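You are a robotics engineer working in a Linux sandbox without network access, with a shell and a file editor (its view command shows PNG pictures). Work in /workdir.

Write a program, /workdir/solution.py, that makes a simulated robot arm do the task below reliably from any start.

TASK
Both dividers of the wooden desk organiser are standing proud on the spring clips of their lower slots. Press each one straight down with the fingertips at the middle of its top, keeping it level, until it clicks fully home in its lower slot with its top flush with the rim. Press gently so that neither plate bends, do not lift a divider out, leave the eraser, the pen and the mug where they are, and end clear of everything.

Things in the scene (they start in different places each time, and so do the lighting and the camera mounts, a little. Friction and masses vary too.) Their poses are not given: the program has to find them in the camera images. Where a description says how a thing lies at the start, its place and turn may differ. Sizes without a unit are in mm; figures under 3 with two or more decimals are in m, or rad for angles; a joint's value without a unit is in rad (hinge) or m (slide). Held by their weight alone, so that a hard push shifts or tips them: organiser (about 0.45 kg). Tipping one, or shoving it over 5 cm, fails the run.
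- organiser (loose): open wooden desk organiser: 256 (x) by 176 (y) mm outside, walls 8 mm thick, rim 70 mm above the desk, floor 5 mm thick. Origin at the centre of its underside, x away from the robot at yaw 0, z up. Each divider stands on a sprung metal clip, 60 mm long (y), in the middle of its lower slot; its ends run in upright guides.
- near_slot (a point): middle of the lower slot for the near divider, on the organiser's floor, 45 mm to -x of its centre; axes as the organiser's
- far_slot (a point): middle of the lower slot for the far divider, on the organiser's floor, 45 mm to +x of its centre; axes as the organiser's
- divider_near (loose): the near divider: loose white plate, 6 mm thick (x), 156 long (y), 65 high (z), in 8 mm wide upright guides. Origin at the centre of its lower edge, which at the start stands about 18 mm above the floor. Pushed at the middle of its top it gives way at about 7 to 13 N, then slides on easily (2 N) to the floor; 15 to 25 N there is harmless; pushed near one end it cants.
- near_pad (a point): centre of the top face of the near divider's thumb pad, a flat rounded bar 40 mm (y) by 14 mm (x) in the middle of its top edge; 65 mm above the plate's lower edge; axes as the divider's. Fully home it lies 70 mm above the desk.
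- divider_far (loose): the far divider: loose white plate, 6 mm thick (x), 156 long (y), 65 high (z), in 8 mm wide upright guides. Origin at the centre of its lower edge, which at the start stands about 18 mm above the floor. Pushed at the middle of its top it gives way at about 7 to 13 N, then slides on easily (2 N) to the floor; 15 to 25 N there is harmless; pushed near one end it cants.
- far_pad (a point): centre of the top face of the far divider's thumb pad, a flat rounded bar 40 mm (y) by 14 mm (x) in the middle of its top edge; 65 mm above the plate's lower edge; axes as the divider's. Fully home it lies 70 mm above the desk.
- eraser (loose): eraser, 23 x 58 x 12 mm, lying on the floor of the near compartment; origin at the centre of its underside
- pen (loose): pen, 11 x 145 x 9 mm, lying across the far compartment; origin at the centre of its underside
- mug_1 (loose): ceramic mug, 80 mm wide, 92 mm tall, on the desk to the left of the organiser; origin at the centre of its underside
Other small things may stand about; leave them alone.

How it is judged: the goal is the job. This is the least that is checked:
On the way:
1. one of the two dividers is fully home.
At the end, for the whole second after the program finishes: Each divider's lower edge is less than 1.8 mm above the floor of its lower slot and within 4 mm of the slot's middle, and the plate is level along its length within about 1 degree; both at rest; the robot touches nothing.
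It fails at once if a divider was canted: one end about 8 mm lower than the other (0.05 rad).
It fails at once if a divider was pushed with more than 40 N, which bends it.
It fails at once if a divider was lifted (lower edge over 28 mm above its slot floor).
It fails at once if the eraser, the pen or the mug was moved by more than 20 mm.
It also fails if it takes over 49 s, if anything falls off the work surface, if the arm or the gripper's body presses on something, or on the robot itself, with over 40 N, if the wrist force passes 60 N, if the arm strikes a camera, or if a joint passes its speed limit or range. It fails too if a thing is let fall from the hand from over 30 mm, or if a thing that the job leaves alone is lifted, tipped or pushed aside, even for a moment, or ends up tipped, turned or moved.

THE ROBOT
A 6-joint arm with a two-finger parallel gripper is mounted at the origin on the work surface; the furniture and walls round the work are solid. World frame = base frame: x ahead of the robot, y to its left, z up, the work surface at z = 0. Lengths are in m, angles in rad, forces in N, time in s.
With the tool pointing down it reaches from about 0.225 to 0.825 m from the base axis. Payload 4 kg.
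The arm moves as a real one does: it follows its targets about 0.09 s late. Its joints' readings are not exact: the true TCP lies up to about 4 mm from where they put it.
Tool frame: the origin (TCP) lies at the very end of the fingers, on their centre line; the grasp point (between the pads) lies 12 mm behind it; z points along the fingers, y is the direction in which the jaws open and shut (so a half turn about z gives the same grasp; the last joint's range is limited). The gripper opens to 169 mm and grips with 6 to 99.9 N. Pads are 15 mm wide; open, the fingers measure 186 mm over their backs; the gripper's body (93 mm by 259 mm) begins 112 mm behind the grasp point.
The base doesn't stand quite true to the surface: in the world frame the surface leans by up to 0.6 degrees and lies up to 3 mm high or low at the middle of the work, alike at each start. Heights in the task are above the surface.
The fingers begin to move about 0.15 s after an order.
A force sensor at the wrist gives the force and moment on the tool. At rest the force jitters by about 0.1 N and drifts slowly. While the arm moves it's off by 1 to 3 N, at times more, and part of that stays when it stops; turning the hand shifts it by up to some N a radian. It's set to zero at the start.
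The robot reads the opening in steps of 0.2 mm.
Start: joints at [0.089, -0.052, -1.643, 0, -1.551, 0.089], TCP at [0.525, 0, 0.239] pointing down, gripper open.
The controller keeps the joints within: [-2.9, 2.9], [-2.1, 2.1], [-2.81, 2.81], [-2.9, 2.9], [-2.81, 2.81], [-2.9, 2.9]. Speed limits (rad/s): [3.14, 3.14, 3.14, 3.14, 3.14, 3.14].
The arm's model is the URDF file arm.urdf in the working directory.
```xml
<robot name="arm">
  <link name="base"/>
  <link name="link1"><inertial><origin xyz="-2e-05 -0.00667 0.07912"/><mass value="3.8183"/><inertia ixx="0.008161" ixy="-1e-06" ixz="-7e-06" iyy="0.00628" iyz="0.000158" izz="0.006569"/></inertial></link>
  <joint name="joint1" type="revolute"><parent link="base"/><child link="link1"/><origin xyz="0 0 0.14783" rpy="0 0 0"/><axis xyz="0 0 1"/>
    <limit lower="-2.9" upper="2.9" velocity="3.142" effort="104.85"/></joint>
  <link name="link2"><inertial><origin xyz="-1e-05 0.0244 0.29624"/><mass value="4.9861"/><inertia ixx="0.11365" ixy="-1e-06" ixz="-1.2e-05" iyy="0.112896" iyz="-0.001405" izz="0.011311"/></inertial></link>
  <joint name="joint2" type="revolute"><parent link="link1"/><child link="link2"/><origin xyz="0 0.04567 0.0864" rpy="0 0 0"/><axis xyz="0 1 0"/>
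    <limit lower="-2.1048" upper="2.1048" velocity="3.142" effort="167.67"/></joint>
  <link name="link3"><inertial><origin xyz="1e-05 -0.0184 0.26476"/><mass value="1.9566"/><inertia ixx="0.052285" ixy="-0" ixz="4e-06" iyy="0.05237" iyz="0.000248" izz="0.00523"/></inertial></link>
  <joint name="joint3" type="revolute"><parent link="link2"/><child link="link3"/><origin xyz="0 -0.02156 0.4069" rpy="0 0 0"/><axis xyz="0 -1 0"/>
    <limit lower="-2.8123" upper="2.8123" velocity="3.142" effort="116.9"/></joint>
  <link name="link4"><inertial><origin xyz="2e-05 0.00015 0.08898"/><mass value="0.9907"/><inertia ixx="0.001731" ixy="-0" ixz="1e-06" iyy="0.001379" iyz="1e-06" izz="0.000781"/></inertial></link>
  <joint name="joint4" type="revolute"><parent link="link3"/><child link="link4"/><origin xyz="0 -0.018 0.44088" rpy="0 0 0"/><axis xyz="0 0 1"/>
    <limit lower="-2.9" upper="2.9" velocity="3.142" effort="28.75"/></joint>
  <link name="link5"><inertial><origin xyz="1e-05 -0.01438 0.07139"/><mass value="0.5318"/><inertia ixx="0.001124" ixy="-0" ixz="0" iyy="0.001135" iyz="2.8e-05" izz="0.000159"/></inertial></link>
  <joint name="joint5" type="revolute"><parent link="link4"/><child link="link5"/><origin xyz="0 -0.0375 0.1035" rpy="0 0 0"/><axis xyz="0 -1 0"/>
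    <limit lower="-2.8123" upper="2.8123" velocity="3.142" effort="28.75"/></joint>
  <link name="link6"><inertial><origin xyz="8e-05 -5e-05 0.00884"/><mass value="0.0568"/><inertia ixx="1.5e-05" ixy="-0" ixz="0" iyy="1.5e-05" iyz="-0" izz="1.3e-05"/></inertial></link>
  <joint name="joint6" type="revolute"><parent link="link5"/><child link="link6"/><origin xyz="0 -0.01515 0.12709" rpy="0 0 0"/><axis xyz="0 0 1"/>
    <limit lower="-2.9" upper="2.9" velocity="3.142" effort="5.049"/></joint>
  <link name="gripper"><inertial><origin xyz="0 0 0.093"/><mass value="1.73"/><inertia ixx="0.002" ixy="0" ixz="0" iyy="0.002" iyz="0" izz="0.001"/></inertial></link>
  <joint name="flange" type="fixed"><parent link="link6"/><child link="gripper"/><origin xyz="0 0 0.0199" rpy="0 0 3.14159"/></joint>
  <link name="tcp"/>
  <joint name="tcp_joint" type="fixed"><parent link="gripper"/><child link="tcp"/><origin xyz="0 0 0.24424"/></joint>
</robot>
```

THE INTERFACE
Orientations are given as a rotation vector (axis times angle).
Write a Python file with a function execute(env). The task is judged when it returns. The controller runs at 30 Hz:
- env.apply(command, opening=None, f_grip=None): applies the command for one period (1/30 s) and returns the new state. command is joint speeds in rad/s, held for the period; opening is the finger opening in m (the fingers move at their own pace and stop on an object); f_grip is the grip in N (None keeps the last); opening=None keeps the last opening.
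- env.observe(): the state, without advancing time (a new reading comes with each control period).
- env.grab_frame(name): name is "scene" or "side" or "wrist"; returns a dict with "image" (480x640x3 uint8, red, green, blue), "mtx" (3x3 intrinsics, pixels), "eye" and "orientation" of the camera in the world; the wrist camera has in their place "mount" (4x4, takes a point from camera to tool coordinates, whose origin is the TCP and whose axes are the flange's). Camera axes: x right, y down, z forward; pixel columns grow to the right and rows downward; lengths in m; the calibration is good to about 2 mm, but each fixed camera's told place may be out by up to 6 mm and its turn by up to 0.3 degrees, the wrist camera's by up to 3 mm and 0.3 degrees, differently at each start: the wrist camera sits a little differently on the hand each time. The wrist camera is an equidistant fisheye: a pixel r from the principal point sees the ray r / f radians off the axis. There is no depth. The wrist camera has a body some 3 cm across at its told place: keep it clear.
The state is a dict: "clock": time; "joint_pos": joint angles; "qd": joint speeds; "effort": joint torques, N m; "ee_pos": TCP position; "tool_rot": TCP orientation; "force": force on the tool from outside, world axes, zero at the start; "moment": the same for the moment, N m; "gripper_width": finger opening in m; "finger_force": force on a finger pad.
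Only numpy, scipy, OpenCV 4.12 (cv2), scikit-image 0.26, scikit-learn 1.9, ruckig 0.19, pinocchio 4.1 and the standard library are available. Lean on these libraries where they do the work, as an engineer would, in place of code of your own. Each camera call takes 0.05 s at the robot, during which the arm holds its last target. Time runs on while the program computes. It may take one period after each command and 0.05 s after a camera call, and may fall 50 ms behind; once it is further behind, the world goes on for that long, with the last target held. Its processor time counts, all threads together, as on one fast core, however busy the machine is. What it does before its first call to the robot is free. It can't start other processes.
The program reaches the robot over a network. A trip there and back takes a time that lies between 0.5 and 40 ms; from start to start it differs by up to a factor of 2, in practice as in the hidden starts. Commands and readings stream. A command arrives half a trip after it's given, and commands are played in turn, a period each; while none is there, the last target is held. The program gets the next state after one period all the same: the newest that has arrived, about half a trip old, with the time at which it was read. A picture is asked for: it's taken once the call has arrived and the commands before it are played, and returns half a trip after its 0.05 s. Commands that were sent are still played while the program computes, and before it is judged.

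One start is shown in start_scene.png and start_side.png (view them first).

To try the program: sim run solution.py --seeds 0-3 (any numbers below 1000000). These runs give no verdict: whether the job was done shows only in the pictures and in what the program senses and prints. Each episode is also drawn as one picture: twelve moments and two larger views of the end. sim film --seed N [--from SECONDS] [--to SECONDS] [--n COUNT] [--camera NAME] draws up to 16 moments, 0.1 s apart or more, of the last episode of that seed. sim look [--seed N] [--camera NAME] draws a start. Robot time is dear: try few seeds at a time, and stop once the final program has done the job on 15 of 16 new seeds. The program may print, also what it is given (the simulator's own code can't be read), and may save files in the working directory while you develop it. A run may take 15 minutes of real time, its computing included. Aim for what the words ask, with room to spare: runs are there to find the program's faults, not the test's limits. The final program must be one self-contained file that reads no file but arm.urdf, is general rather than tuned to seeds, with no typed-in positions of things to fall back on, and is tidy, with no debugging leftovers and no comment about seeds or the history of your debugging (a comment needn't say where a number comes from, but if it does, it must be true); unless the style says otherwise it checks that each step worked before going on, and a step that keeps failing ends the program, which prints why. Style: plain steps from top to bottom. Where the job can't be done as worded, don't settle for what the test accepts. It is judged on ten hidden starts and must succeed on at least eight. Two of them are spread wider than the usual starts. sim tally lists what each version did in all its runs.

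View /workdir/start_scene.png

View /workdir/start_side.png

```bash
cd /workdir; ls -la; sim --help; cat arm.urdf | head -50; nproc
```

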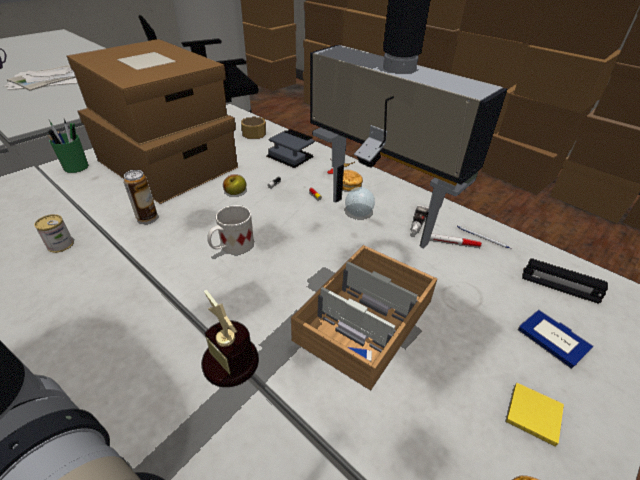

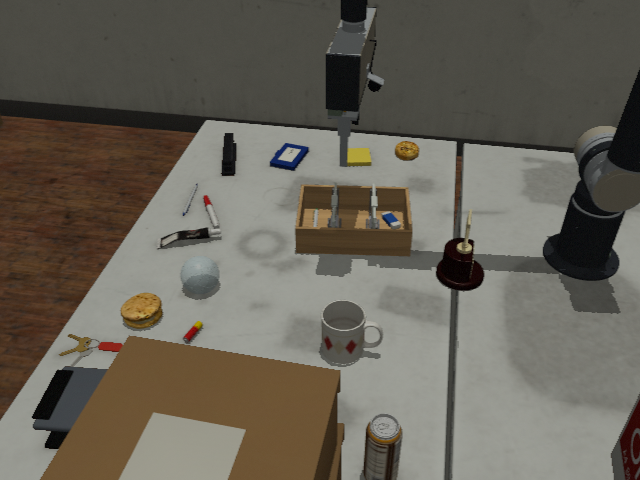

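```text
total 876
drwxr-xr-x  3 agent agent   4096 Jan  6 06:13 .
drwxr-xr-x 23 root  root    4096 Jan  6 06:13 ..
-rw-r--r--  1 agent agent   3042 Jan  1  1970 arm.urdf
drwxr-xr-x  2 agent agent   4096 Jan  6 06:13 pics
-rw-r--r--  1 agent agent 519983 Jan  1  1970 start_scene.png
-rw-r--r--  1 agent agent 358287 Jan  1  1970 start_side.png
usage: sim [-h] {run,look,film,tally} ...

positional arguments:
  {run,look,film,tally}

options:
  -h, --help            show this help message and exit
<robot name="arm">
  <link name="base"/>
  <link name="link1"><inertial><origin xyz="-2e-05 -0.00667 0.07912"/><mass value="3.8183"/><inertia ixx="0.008161" ixy="-1e-06" ixz="-7e-06" iyy="0.00628" iyz="0.000158" izz="0.006569"/></inertial></link>
  <joint name="joint1" type="revolute"><parent link="base"/><child link="link1"/><origin xyz="0 0 0.14783" rpy="0 0 0"/><axis xyz="0 0 1"/>
    <limit lower="-2.9" upper="2.9" velocity="3.142" effort="104.85"/></joint>
  <link name="link2"><inertial><origin xyz="-1e-05 0.0244 0.29624"/><mass value="4.9861"/><inertia ixx="0.11365" ixy="-1e-06" ixz="-1.2e-05" iyy="0.112896" iyz="-0.001405" izz="0.011311"/></inertial></link>
  <joint name="joint2" type="revolute"><parent link="link1"/><child link="link2"/><origin xyz="0 0.04567 0.0864" rpy="0 0 0"/><axis xyz="0 1 0"/>
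    <limit lower="-2.1048" upper="2.1048" velocity="3.142" effort="167.67"/></joint>
  <link name="link3"><inertial><origin xyz="1e-05 -0.0184 0.26476"/><mass value="1.9566"/><inertia ixx="0.052285" ixy="-0" ixz="4e-06" iyy="0.05237" iyz="0.000248" izz="0.00523"/></inertial></link>
  <joint name="joint3" type="revolute"><parent link="link2"/><child link="link3"/><origin xyz="0 -0.02156 0.4069" rpy="0 0 0"/><axis xyz="0 -1 0"/>
    <limit lower="-2.8123" upper="2.8123" velocity="3.142" effort="116.9"/></joint>
  <link name="link4"><inertial><origin xyz="2e-05 0.00015 0.08898"/><mass value="0.9907"/><inertia ixx="0.001731" ixy="-0" ixz="1e-06" iyy="0.001379" iyz="1e-06" izz="0.000781"/></inertial></link>
  <joint name="joint4" type="revolute"><parent link="link3"/><child link="link4"/><origin xyz="0 -0.018 0.44088" rpy="0 0 0"/><axis xyz="0 0 1"/>
    <limit lower="-2.9" upper="2.9" velocity="3.142" effort="28.75"/></joint>
  <link name="link5"><inertial><origin xyz="1e-05 -0.01438 0.07139"/><mass value="0.5318"/><inertia ixx="0.001124" ixy="-0" ixz="0" iyy="0.001135" iyz="2.8e-05" izz="0.000159"/></inertial></link>
  <joint name="joint5" type="revolute"><parent link="link4"/><child link="link5"/><origin xyz="0 -0.0375 0.1035" rpy="0 0 0"/><axis xyz="0 -1 0"/>
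    <limit lower="-2.8123" upper="2.8123" velocity="3.142" effort="28.75"/></joint>
  <link name="link6"><inertial><origin xyz="8e-05 -5e-05 0.00884"/><mass value="0.0568"/><inertia ixx="1.5e-05" ixy="-0" ixz="0" iyy="1.5e-05" iyz="-0" izz="1.3e-05"/></inertial></link>
  <joint name="joint6" type="revolute"><parent link="link5"/><child link="link6"/><origin xyz="0 -0.01515 0.12709" rpy="0 0 0"/><axis xyz="0 0 1"/>
    <limit lower="-2.9" upper="2.9" velocity="3.142" effort="5.049"/></joint>
  <link name="gripper"><inertial><origin xyz="0 0 0.093"/><mass value="1.73"/><inertia ixx="0.002" ixy="0" ixz="0" iyy="0.002" iyz="0" izz="0.001"/></inertial></link>
  <joint name="flange" type="fixed"><parent link="link6"/><child link="gripper"/><origin xyz="0 0 0.0199" rpy="0 0 3.14159"/></joint>
  <link name="tcp"/>
  <joint name="tcp_joint" type="fixed"><parent link="gripper"/><child link="tcp"/><origin xyz="0 0 0.24424"/></joint>
</robot>4
```

```bash
cd /workdir; for c in run look film tally; do sim $c --help; done; ls pics; sim look --seed 1 --camera wrist; sim look --seed 2; python -c "import cv2,pinocchio,ruckig,matplotlib; print('ok')"
```

```text
usage: sim run [-h] [--seeds SEEDS] [--film] program

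positional arguments:
  program

options:
  -h, --help     show this help message and exit
  --seeds SEEDS
  --film
usage: sim look [-h] [--seed SEED] [--camera CAMERA]

options:
  -h, --help       show this help message and exit
  --seed SEED
  --camera CAMERA
usage: sim film [-h] [--seed SEED] [--from START] [--to STOP] [--n N]
                [--camera CAMERA]

options:
  -h, --help       show this help message and exit
  --seed SEED
  --from START
  --to STOP
  --n N
  --camera CAMERA
usage: sim tally [-h] [program]

positional arguments:
  program

options:
  -h, --help  show this help message and exit
picture: /workdir/pics/look_1.png
picture: /workdir/pics/look_2.png
Traceback (most recent call last):
  File "<string>", line 1, in <module>
    import cv2,pinocchio,ruckig,matplotlib; print('ok')
    ^^^^^^^^^^^^^^^^^^^^^^^^^^^^^^^^^^^^^^
ModuleNotFoundError: No module named 'matplotlib'
```

View /workdir/pics/look_1.png

View /workdir/pics/look_2.png

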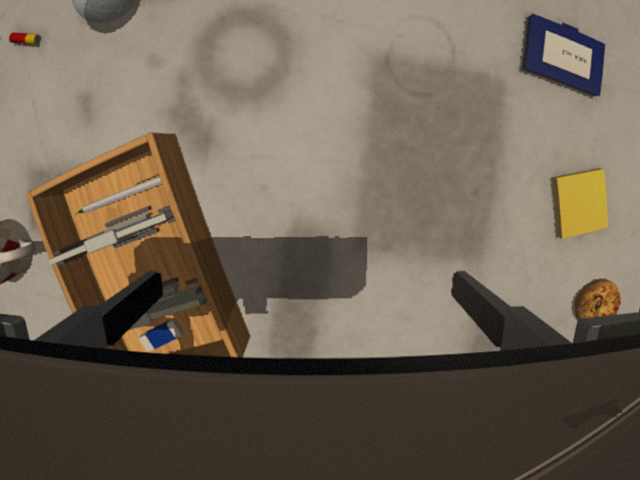

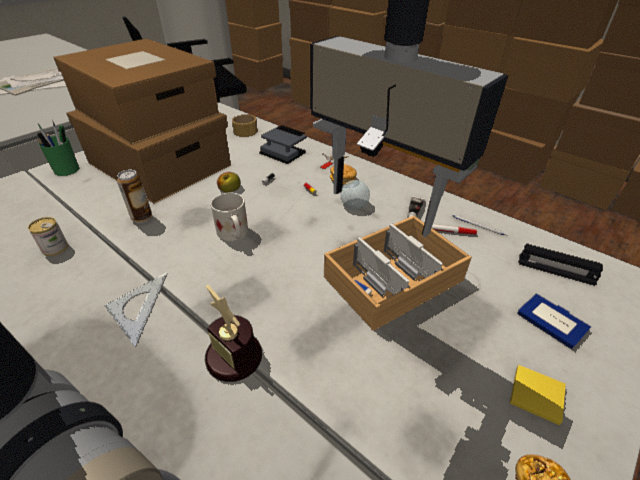

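```bash
cd /workdir; mkdir -p dev data; cat > dev/grab.py <<'E'
import numpy as np, pickle, time, os
def execute(env):
    s=env.observe()
    fr={n:env.grab_frame(n) for n in ("scene","side","wrist")}
    np.set_printoptions(precision=4,suppress=True)
    print(s)
    for n,f in fr.items():
        print(n,{k:v for k,v in f.items() if k!='image'})
    pickle.dump((s,fr),open(f"data/start_{time.time_ns()}.pkl","wb"))
E
sim run dev/grab.py --seeds 0-1; ls data
for s in 3 4 5 6 7 8 9 10 11 12 13 14; do sim look --seed $s --camera side; done
python -c "
import cv2,numpy as np
im=[cv2.resize(cv2.imread(f'pics/look_{s}.png'),(480,360)) for s in range(3,15)]
cv2.imwrite('pics/m.png',np.vstack([np.hstack(im[i*4:i*4+4]) for i in range(3)]))"
```

View /workdir/pics/m.png

```text
seed 0: ran (1.49 s)
  peaks (forces smoothed over 0.04 s; joint_speed as a share of its limit): {'wrist_N': 0.09, 'joint_speed': 0.0}
  printed:
    {'clock': 0.0, 'joint_pos': array([ 0.0873, -0.05  , -1.6453,  0.0036, -1.5492,  0.0888]), 'qd': array([ 0.0007, -0.    , -0.0021, -0.0007, -0.0019, -0.0001]), 'effort': array([  0.0951, -20.7158,  22.1507,  -1.3364,  -0.0267,   0.1018]), 'ee_pos': array([0.5247, 0.0006, 0.2359]), 'tool_rot': array([-3.1383,  0.0024,  0.0051]), 'force': array([0., 0., 0.]), 'moment': array([-0.    , -0.0006,  0.0003]), 'finger_force': 0.0, 'gripper_width': 0.169168}
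    scene {'mtx': array([[398.2117,   0.    , 318.607 ],
           [  0.    , 398.2117, 244.765 ],
           [  0.    ,   0.    ,   1.    ]]), 'eye': array([ 0.0451, -0.2738,  0.6144]), 'orientation': array([-2.0849,  0.9801, -0.4306])}
    side {'mtx': array([[643.2188,   0.    , 323.1172],
           [  0.    , 643.2188, 244.516 ],
           [  0.    ,   0.    ,   1.    ]]), 'eye': array([0.3582, 1.1843, 0.8982]), 'orientation': array([-0.2069,  2.7446, -1.34  ])}
    wrist {'mtx': array([[418.5242,   0.    , 318.0189],
           [  0.    , 418.5242, 240.4187],
           [  0.    ,   0.    ,   1.    ]]), 'mount': array([[ 0.0002, -0.9763, -0.2163,  0.0741],
           [ 1.    ,  0.0004, -0.001 ,  0.0054],
           [ 0.0011, -0.2163,  0.9763, -0.2244],
           [ 0.    ,  0.    ,  0.    ,  1.    ]])}
seed 1: ran (1.47 s)
  peaks (forces smoothed over 0.04 s; joint_speed as a share of its limit): {'wrist_N': 0.09, 'joint_speed': 0.0}
  printed:
    {'clock': 0.0, 'joint_pos': array([ 0.0873, -0.05  , -1.6453,  0.0036, -1.5492,  0.0888]), 'qd': array([-0.0004,  0.0007, -0.0019, -0.0001,  0.0011,  0.0012]), 'effort': array([  0.0995, -20.7419,  22.1606,  -1.3334,  -0.0047,   0.1124]), 'ee_pos': array([0.5247, 0.0006, 0.2359]), 'tool_rot': array([-3.1383,  0.0024,  0.0051]), 'force': array([0., 0., 0.]), 'moment': array([0.0064, 0.0043, 0.0024]), 'finger_force': 0.0, 'gripper_width': 0.169168}
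    scene {'mtx': array([[398.2117,   0.    , 318.607 ],
           [  0.    , 398.2117, 244.765 ],
           [  0.    ,   0.    ,   1.    ]]), 'eye': array([ 0.0613, -0.2554,  0.6171]), 'orientation': array([-2.0888,  0.9593, -0.4555])}
    side {'mtx': array([[643.2188,   0.    , 323.1172],
           [  0.    , 643.2188, 244.516 ],
           [  0.    ,   0.    ,   1.    ]]), 'eye': array([0.3757, 1.1893, 0.9214]), 'orientation': array([-0.1872,  2.7667, -1.3262])}
    wrist {'mtx': array([[418.5242,   0.    , 318.0189],
           [  0.    , 418.5242, 240.4187],
           [  0.    ,   0.    ,   1.    ]]), 'mount': array([[ 0.0002, -0.9763, -0.2163,  0.0741],
           [ 1.    ,  0.0004, -0.001 ,  0.0054],
           [ 0.0011, -0.2163,  0.9763, -0.2244],
           [ 0.    ,  0.    ,  0.    ,  1.    ]])}
2 run
start_1799216089793564077.pkl
start_1799216091802467229.pkl
picture: /workdir/pics/look_3.png
picture: /workdir/pics/look_4.png
picture: /workdir/pics/look_5.png
picture: /workdir/pics/look_6.png
picture: /workdir/pics/look_7.png
picture: /workdir/pics/look_8.png
picture: /workdir/pics/look_9.png
picture: /workdir/pics/look_10.png
picture: /workdir/pics/look_11.png
picture: /workdir/pics/look_12.png
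picture: /workdir/pics/look_13.png
picture: /workdir/pics/look_14.png
```

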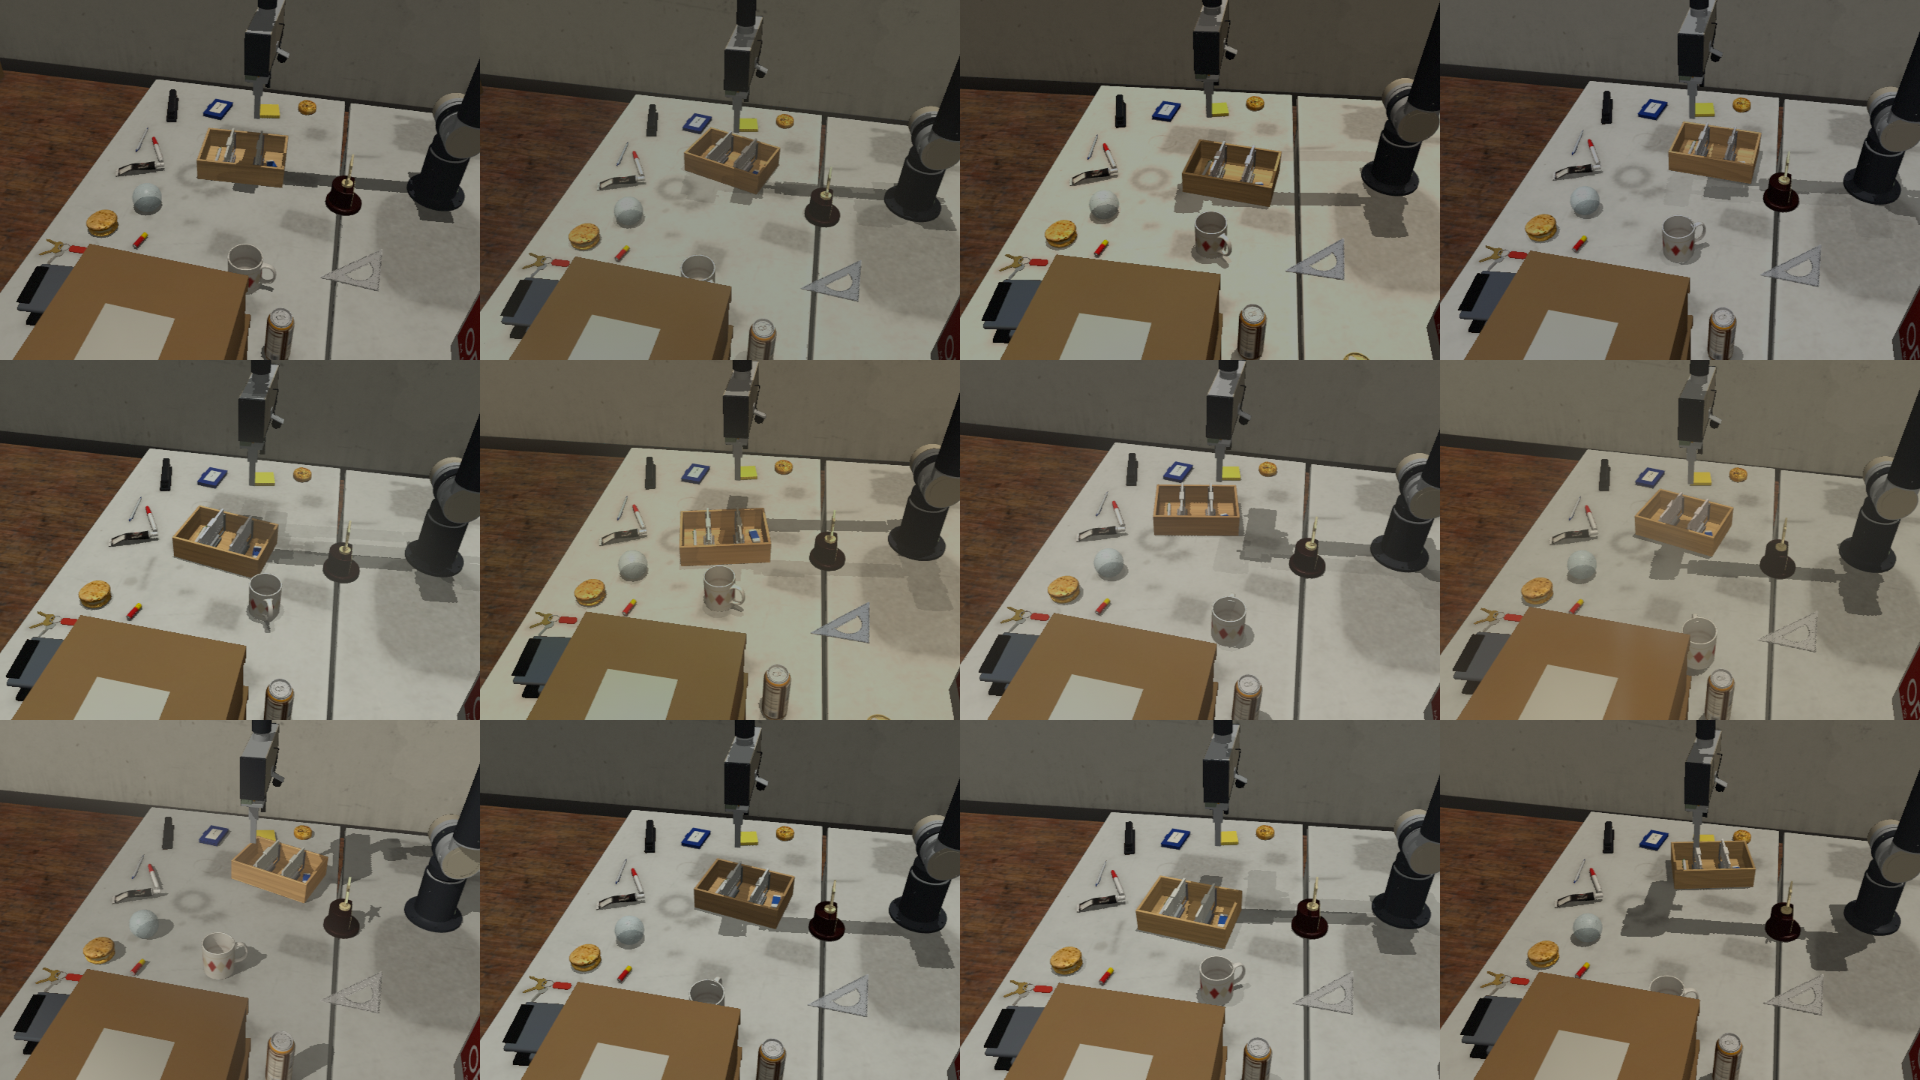

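```bash
cd /workdir; cat > dev/col.py <<'E'
import cv2,numpy as np
def wood(img):
    rgb=cv2.GaussianBlur(img,(0,0),0.8).astype(np.float32)+4
    return (rgb[...,0]-rgb[...,2])/(rgb[...,0]+rgb[...,2])
ims=[]
for s in (5,8,10,11,12,14):
    im=cv2.imread(f'pics/look_{s}.png'); w=wood(im[...,::-1])
    hsv=cv2.cvtColor(im,cv2.COLOR_BGR2HSV)
    print(s,'desk',np.median(w[250:330,420:560]))
    a=cv2.applyColorMap(np.clip(w/0.6*255,0,255).astype(np.uint8),cv2.COLORMAP_TURBO)
    ims.append(np.vstack([im[100:340,200:520],a[100:340,200:520]]))
cv2.imwrite('pics/m.png',np.hstack(ims))
E
python dev/col.py
```

View /workdir/pics/m.png

```text
5 desk 0.08527132
8 desk 0.09448819
10 desk 0.07936508
11 desk 0.05154639
12 desk 0.03809524
14 desk 0.06938776
```

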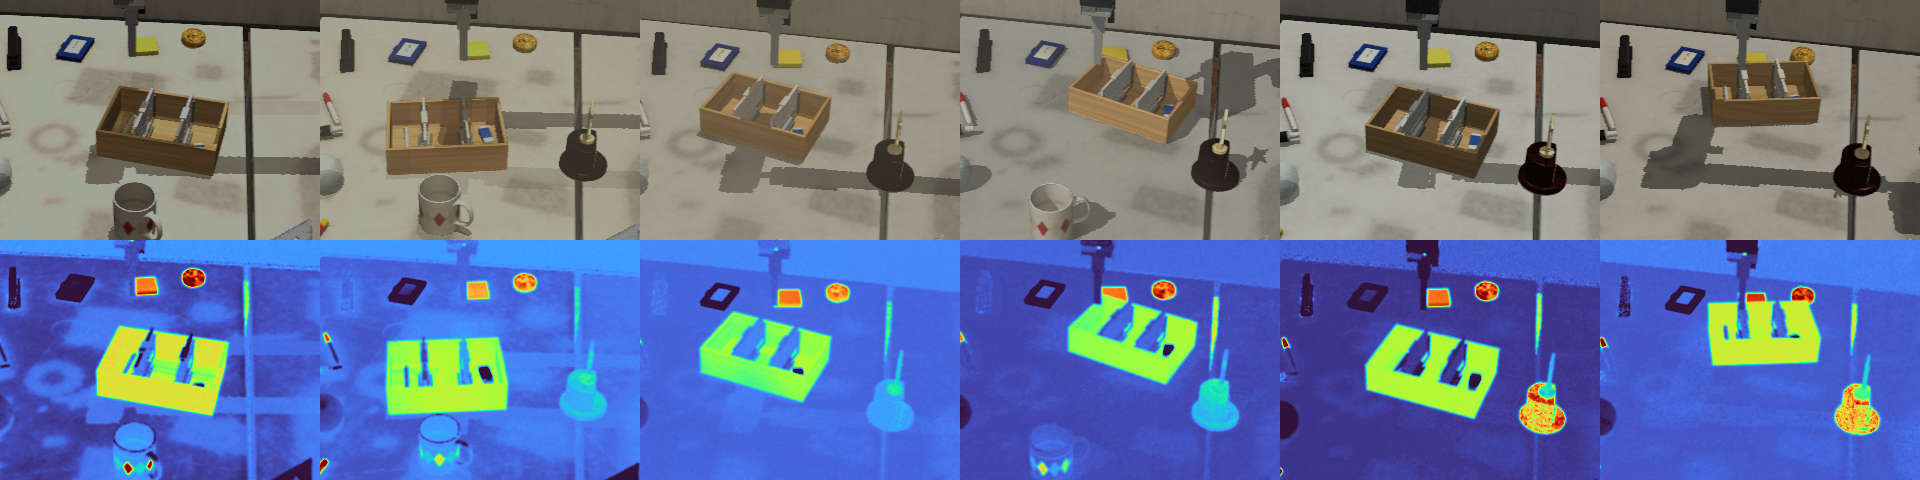

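```bash
cd /workdir; cat > solution.py <<'E'
"""Press both dividers of the desk organiser home with the fingertips."""
import cv2
import numpy as np
import pinocchio as pin
from ruckig import InputParameter, Ruckig, Synchronization, Trajectory
from scipy.ndimage import gaussian_filter1d, map_coordinates
from scipy.optimize import least_squares
from scipy.spatial.transform import Rotation

DT = 1 / 30

# The organiser (m).
HALF = np.array([0.128, 0.088])     # half its outside length and width
RIM = 0.070                         # rim above the desk
PROUD = 0.018                       # how far a divider stands above the rim at the start
SLOTS = {"near": -0.045, "far": 0.045}

# The hand (m, N).
VIEW_HEIGHT = 0.19
TIP_GAP = 0.010


class Failure(Exception):
    """A step did not work; the message says why."""


def turn(yaw):
    c, s = np.cos(yaw), np.sin(yaw)
    return np.array([[c, -s], [s, c]])


class Arm:
    def __init__(self, env):
        self.env = env
        self.model = pin.buildModelFromUrdf("arm.urdf")
        self.data = self.model.createData()
        self.tcp = self.model.getFrameId("tcp")
        self.state = env.observe()
        self.q = np.array(self.state["joint_pos"], float)
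        rot = Rotation.from_rotvec(self.state["tool_rot"]).as_matrix()
        self.pose = np.append(self.state["ee_pos"], np.arctan2(rot[1, 0], rot[0, 0]))

    def step(self, pose, opening=None):
        rot = Rotation.from_euler("xz", [np.pi, pose[3]]).as_matrix()
        goal = pin.SE3(rot, np.array(pose[:3]))
        q = self.q.copy()
        for _ in range(3):
            jac = pin.computeFrameJacobian(self.model, self.data, q, self.tcp)
            pin.framesForwardKinematics(self.model, self.data, q)
            q += np.linalg.solve(jac, pin.log6(self.data.oMf[self.tcp].actInv(goal)).vector)
        self.state = self.env.apply((q - self.q) / DT, opening)
        self.q, self.pose = q, np.array(pose, float)

    def move(self, goal, opening=None, speed=0.25):
        plan, path = InputParameter(4), Trajectory(4)
        plan.current_position, plan.target_position = list(self.pose), list(goal)
        plan.max_velocity = [speed] * 3 + [1.6]
        plan.max_acceleration = [0.8] * 3 + [4.0]
        plan.max_jerk = [5.0] * 3 + [25.0]
        plan.synchronization = Synchronization.Phase
        Ruckig(4).calculate(plan, path)
        for t in np.arange(DT, path.duration + DT, DT):
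            self.step(path.at_time(min(t, path.duration))[0], opening)

    def hold(self, seconds):
        forces = []
        for _ in range(round(seconds / DT)):
            self.step(self.pose)
            forces.append(self.state["force"])
        return np.mean(forces, axis=0)


def warmth(image):
    rgb = cv2.GaussianBlur(image.astype(np.float32), (0, 0), 0.8) + 4
    return (rgb[..., 0] - rgb[..., 2]) / (rgb[..., 0] + rgb[..., 2])


def sample(image, pixels):
    return map_coordinates(image, [pixels[..., 1], pixels[..., 0]], order=1, cval=np.nan)


def find_roughly(frames):
    cell = 0.005
    xs, ys = np.arange(0.10, 0.95, cell), np.arange(-0.55, 0.55, cell)
    grid = np.stack(np.meshgrid(xs, ys, [RIM], indexing="ij"), -1)[:, :, 0]
    wood = np.ones(grid.shape[:2], np.float32)
    for frame in frames:
        local = (grid - frame["eye"]) @ Rotation.from_rotvec(frame["orientation"]).as_matrix()
        pixels = local @ np.transpose(frame["mtx"])
        seen = sample(warmth(frame["image"]), pixels[..., :2] / pixels[..., 2:])
        desk = np.nanpercentile(seen, 30)
        wood = np.minimum(wood, np.nan_to_num(np.clip((seen - desk - 0.08) / 0.10, 0, 1)))
    span = np.arange(-38, 39) * cell
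    offsets = np.stack(np.meshgrid(span, span, indexing="ij"), -1)
    best = (-np.inf, None, None)
    for yaw in np.radians(np.arange(-90, 90, 3)):
        outside = np.max(np.abs(offsets @ turn(yaw)) - HALF, axis=-1)
        rim, around = (outside > -0.015) & (outside <= 0), (outside > 0) & (outside < 0.02)
        score = cv2.filter2D(wood, -1, rim / rim.sum() - around / around.sum(), borderType=cv2.BORDER_CONSTANT)
        i, j = np.unravel_index(score.argmax(), score.shape)
        if score[i, j] > best[0]:
            best = (score[i, j], np.array([xs[i], ys[j], RIM, yaw]))
    return best


def fit_rim(frame, state, guess):
    tool = Rotation.from_rotvec(state["tool_rot"]).as_matrix()
    mount, mtx = np.array(frame["mount"]), np.array(frame["mtx"])
    axes, eye = tool @ mount[:3, :3], state["ee_pos"] + tool @ mount[:3, 3]
    warm = warmth(frame["image"])

    along = np.linspace(-0.9, 0.9, 40)
    normals = np.repeat([[1, 0], [-1, 0], [0, 1], [0, -1]], len(along), axis=0)
    points = (normals + np.tile(along, 4)[:, None] * normals[:, ::-1]) * HALF
    side = np.repeat(np.arange(4), len(along))

    def rays_through(local, pose):
        flat = local @ turn(pose[3]).T + pose[:2]
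        return np.concatenate([flat, np.full(flat.shape[:-1] + (1,), pose[2])], -1) - eye

    def misses(pose, rays):
        hits = eye[:2] + rays[:, :2] * (pose[2] - eye[2]) / rays[:, 2:]
        return np.sum(((hits - pose[:2]) @ turn(pose[3]) - points) * normals, axis=1)

    pose = guess
    for reach in (0.025, 0.008, 0.004):
        steps = np.arange(-reach, reach, 0.0002)
        rays = rays_through(points[:, None] + steps[:, None] * normals[:, None], pose)
        cam = rays @ axes
        radial = np.linalg.norm(cam[..., :2], axis=-1, keepdims=True)
        pixels = mtx[:2, 2] + mtx[0, 0] * np.arctan2(radial, cam[..., 2:]) * cam[..., :2] / radial
        fall = np.nan_to_num(-gaussian_filter1d(sample(warm, pixels), 3, order=1) / 0.2)
        edges = rays[np.arange(len(points)), fall.argmax(axis=1)]
        clear = fall.max(axis=1) > 0.03
        pose = least_squares(lambda p: misses(p, edges)[clear], pose, loss="cauchy", f_scale=reach / 10).x
    on_rim = clear & (np.abs(misses(pose, edges)) < 0.001)
    return pose, np.bincount(side, on_rim) / len(along)


def execute(env):
    arm = Arm(env)
    score, rough = find_roughly([env.grab_frame("scene"), env.grab_frame("side")])
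    print("rough", score, rough)
    fits = []
    for quarter in (-np.pi / 2, np.pi / 2):
        yaw = rough[3] + quarter
        arm.move([*(rough[:2] - turn(yaw) @ [0.05, 0]), VIEW_HEIGHT, yaw])
        arm.hold(0.4)
        frame = env.grab_frame("wrist")
        pose, support = fit_rim(frame, arm.state, rough)
        print("fit", pose, support)
        fits.append(pose)
    box = np.mean(fits, axis=0)
    for name, offset in SLOTS.items():
        xy = box[:2] + turn(box[3]) @ [offset, 0]
        arm.move([*xy, box[2] + PROUD + 0.04, box[3]], TIP_GAP)
        arm.move([*xy, box[2] + PROUD + 0.012, box[3]])
        arm.hold(0.4)
        env.grab_frame("wrist")
        zero = arm.hold(0.2)
        while arm.pose[2] > box[2] - 0.008:
            f = arm.state["force"][2] - zero[2]
            if f > 16:
                break
            v = 0.003 if arm.pose[2] > box[2] + 0.004 else 0.0015
            arm.step(arm.pose - [0, 0, v * DT, 0])
        arm.hold(0.5)
        arm.move([*xy, box[2] + PROUD + 0.04, box[3]])
E
cat > dev/wrap.py <<'E'

# ---- development logging ----
import pickle, time
_execute = execute
class _Log:
    def __init__(s, env): s.env=env; s.states=[]; s.frames=[]; s.cmds=[]
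    def observe(s):
        st=s.env.observe(); s.last=st; return st
    def apply(s,c,*a,**k):
        st=s.env.apply(c,*a,**k); s.last=st; s.states.append(st); s.cmds.append(np.array(c)); return st
    def grab_frame(s,n):
        f=s.env.grab_frame(n); s.frames.append((n,f,s.last)); return f
def execute(env):
    np.set_printoptions(precision=4,suppress=True,linewidth=150)
    L=_Log(env)
    try: _execute(L)
    finally: pickle.dump((L.states,L.cmds,L.frames),open(f"data/run_{time.time_ns()}.pkl","wb"))
E
cat > dev/t1.py <<'E'
import sys,glob,pickle; sys.path.insert(0,'.')
from solution import *
import time
for p in sorted(glob.glob('data/start*')):
    s,fr=pickle.load(open(p,'rb'))
    t=time.process_time();sc,r=find_roughly([fr['scene'],fr['side']]);print(sc,r,time.process_time()-t)
    print(fit_rim(fr['wrist'],s,r))
E
python dev/t1.py
```

```text
0.76649123 [0.475      0.2        0.07       0.31415927] 0.6615610039999997
(array([0.47536083, 0.16664707, 0.11101681, 0.31244871]), array([0.925, 0.   , 0.475, 0.825]))
0.36778557 [ 6.00000000e-01  4.44089210e-16  7.00000000e-02 -3.14159265e-01] 0.5942818650000001
(array([ 0.60855033, -0.01335539,  0.07012391, -0.3398254 ]), array([0.725, 1.   , 0.975, 0.95 ]))
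```

```bash
cd /workdir; cat > dev/t2.py <<'E'
import sys,glob,pickle; sys.path.insert(0,'.')
from solution import *
rows=[]
for p in sorted(glob.glob('data/start*')):
    s,fr=pickle.load(open(p,'rb'))
    sc,r=find_roughly([fr['scene'],fr['side']])
    row=[]
    for n in ('scene','side','wrist'):
        f=fr[n]; im=f['image'][...,::-1].copy()
        if n!='wrist':
            c=np.array([[1,1],[1,-1],[-1,-1],[-1,1]])*HALF@turn(r[3]).T+r[:2]; c=np.c_[c,np.full(4,RIM)]
            l=(c-f['eye'])@Rotation.from_rotvec(f['orientation']).as_matrix()@f['mtx'].T
            cv2.polylines(im,[np.round(l[:,:2]/l[:,2:]).astype(np.int32)],True,(0,255,0))
        row.append(im)
    rows.append(np.hstack(row))
cv2.imwrite('pics/m.png',np.vstack(rows))
E
python dev/t2.py
```

View /workdir/pics/m.png

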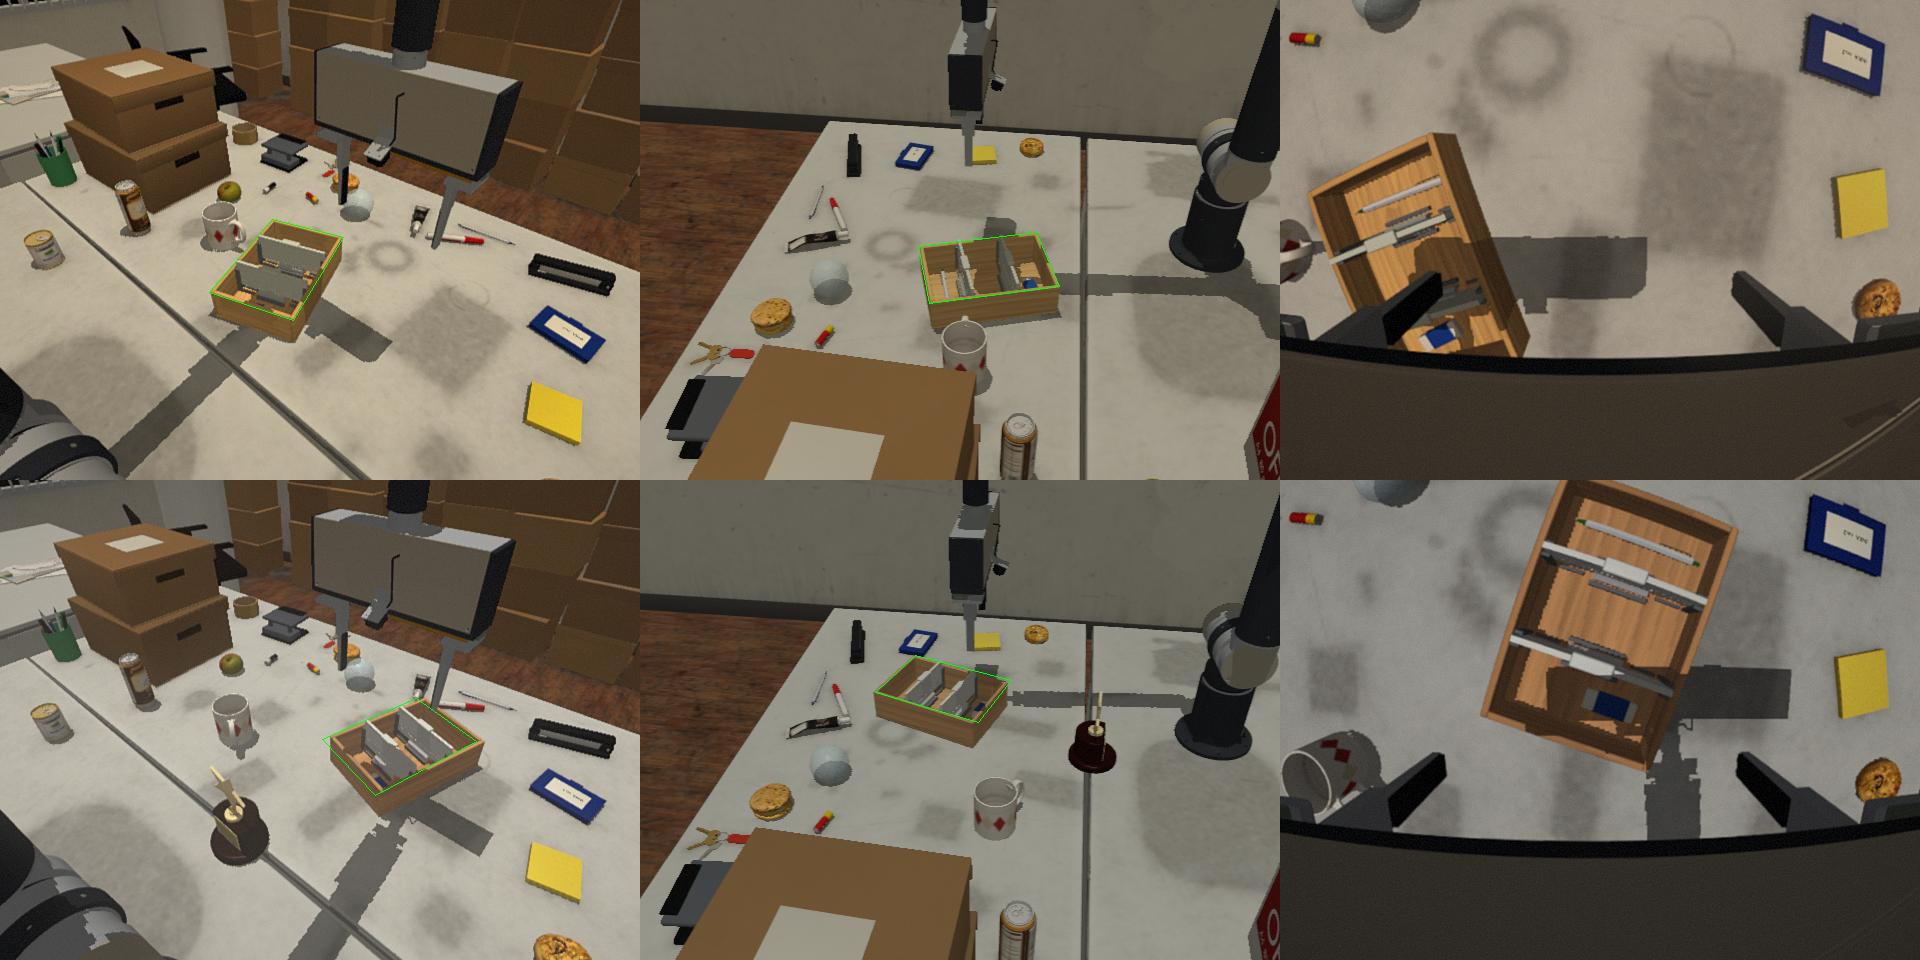

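```bash
cd /workdir; cat > dev/t3.py <<'E'
import sys,glob,pickle; sys.path.insert(0,'.')
from solution import *
rows=[]
for p in sorted(glob.glob('data/start*')):
    s,fr=pickle.load(open(p,'rb'))
    row=[]
    for n in ('scene','side','wrist'):
        w=warmth(fr[n]['image']); print(n,np.percentile(w,[10,30,50,70,90]))
        row.append(cv2.applyColorMap(np.clip((w+0.1)/0.6*255,0,255).astype(np.uint8),cv2.COLORMAP_TURBO))
    rows.append(np.hstack(row))
cv2.imwrite('pics/m.png',np.vstack(rows))
E
python dev/t3.py
```

View /workdir/pics/m.png

```text
scene [0.09247262 0.09917935 0.10286658 0.1664605  0.40201916]
side [0.07067467 0.07430517 0.09726973 0.10829775 0.37838276]
wrist [0.08234479 0.08759272 0.09354217 0.15718136 0.18711572]
scene [0.04204433 0.04754699 0.05158418 0.11446132 0.33326805]
side [0.03665282 0.04006379 0.06504837 0.07015263 0.34123703]
wrist [0.02347929 0.0304313  0.03562852 0.09573887 0.34623108]
```

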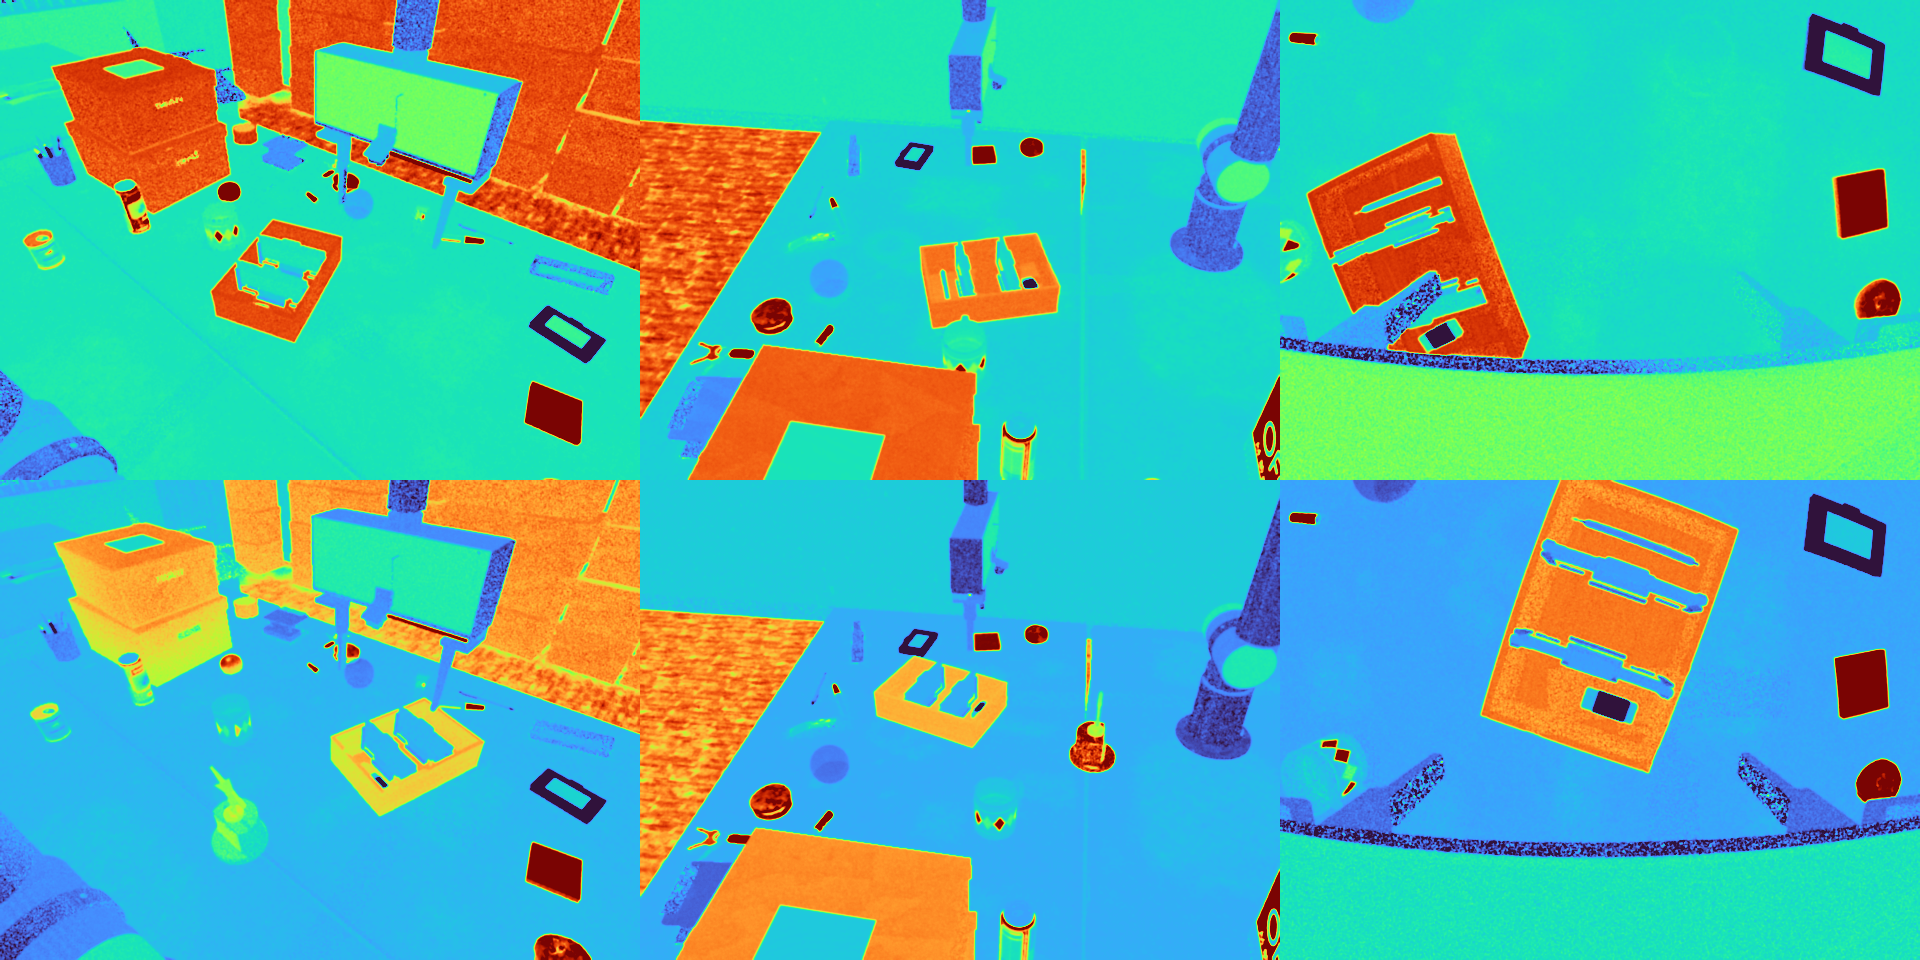

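```bash
cd /workdir; python - <<'E'
s=open('solution.py').read()
s=s.replace("""        wood = np.minimum(wood, np.nan_to_num(np.clip((seen - desk - 0.08) / 0.10, 0, 1)))
""","""        warm = np.nan_to_num(np.clip((seen - desk - 0.08) / 0.10, 0, 1))
        wood = np.minimum(wood, cv2.morphologyEx(warm, cv2.MORPH_CLOSE, np.ones((15, 15), np.uint8)))
""")
s=s.replace("(outside > -0.015) & (outside <= 0), (outside > 0) & (outside < 0.02)","outside <= 0, (outside > 0) & (outside < 0.03)")
s=s.replace("np.arange(-38, 39)","np.arange(-40, 41)")
open('solution.py','w').write(s)
E
python dev/t1.py; cat solution.py dev/wrap.py > dev/try.py; sim run dev/try.py --seeds 0
```

```text
0.6347868 [0.475      0.2        0.07       0.31415927] 0.6661012119999998
(array([0.47536083, 0.16664707, 0.11101681, 0.31244871]), array([0.925, 0.   , 0.475, 0.825]))
0.84917104 [ 6.00000000e-01  4.44089210e-16  7.00000000e-02 -3.66519143e-01] 0.6550292280000001
(array([ 0.60854075, -0.01334753,  0.07010764, -0.33986055]), array([0.725, 1.   , 0.975, 0.95 ]))
seed 0: ran (43.54 s, 0.31 s of it while the program computed)
  peaks (forces smoothed over 0.04 s; joint_speed as a share of its limit): {'wrist_N': 16.42, 'joint_speed': 0.57}
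  printed:
    rough 0.84917104 [ 0.6     0.      0.07   -0.3665]
    fit [ 0.6115 -0.0126  0.0709 -0.3395] [1. 1. 1. 1.]
    fit [ 0.6089 -0.015   0.0704 -0.3398] [0.95 1.   1.   1.  ]
seed 0 drawn, picture: /workdir/pics/film_3_0.png
1 run
```

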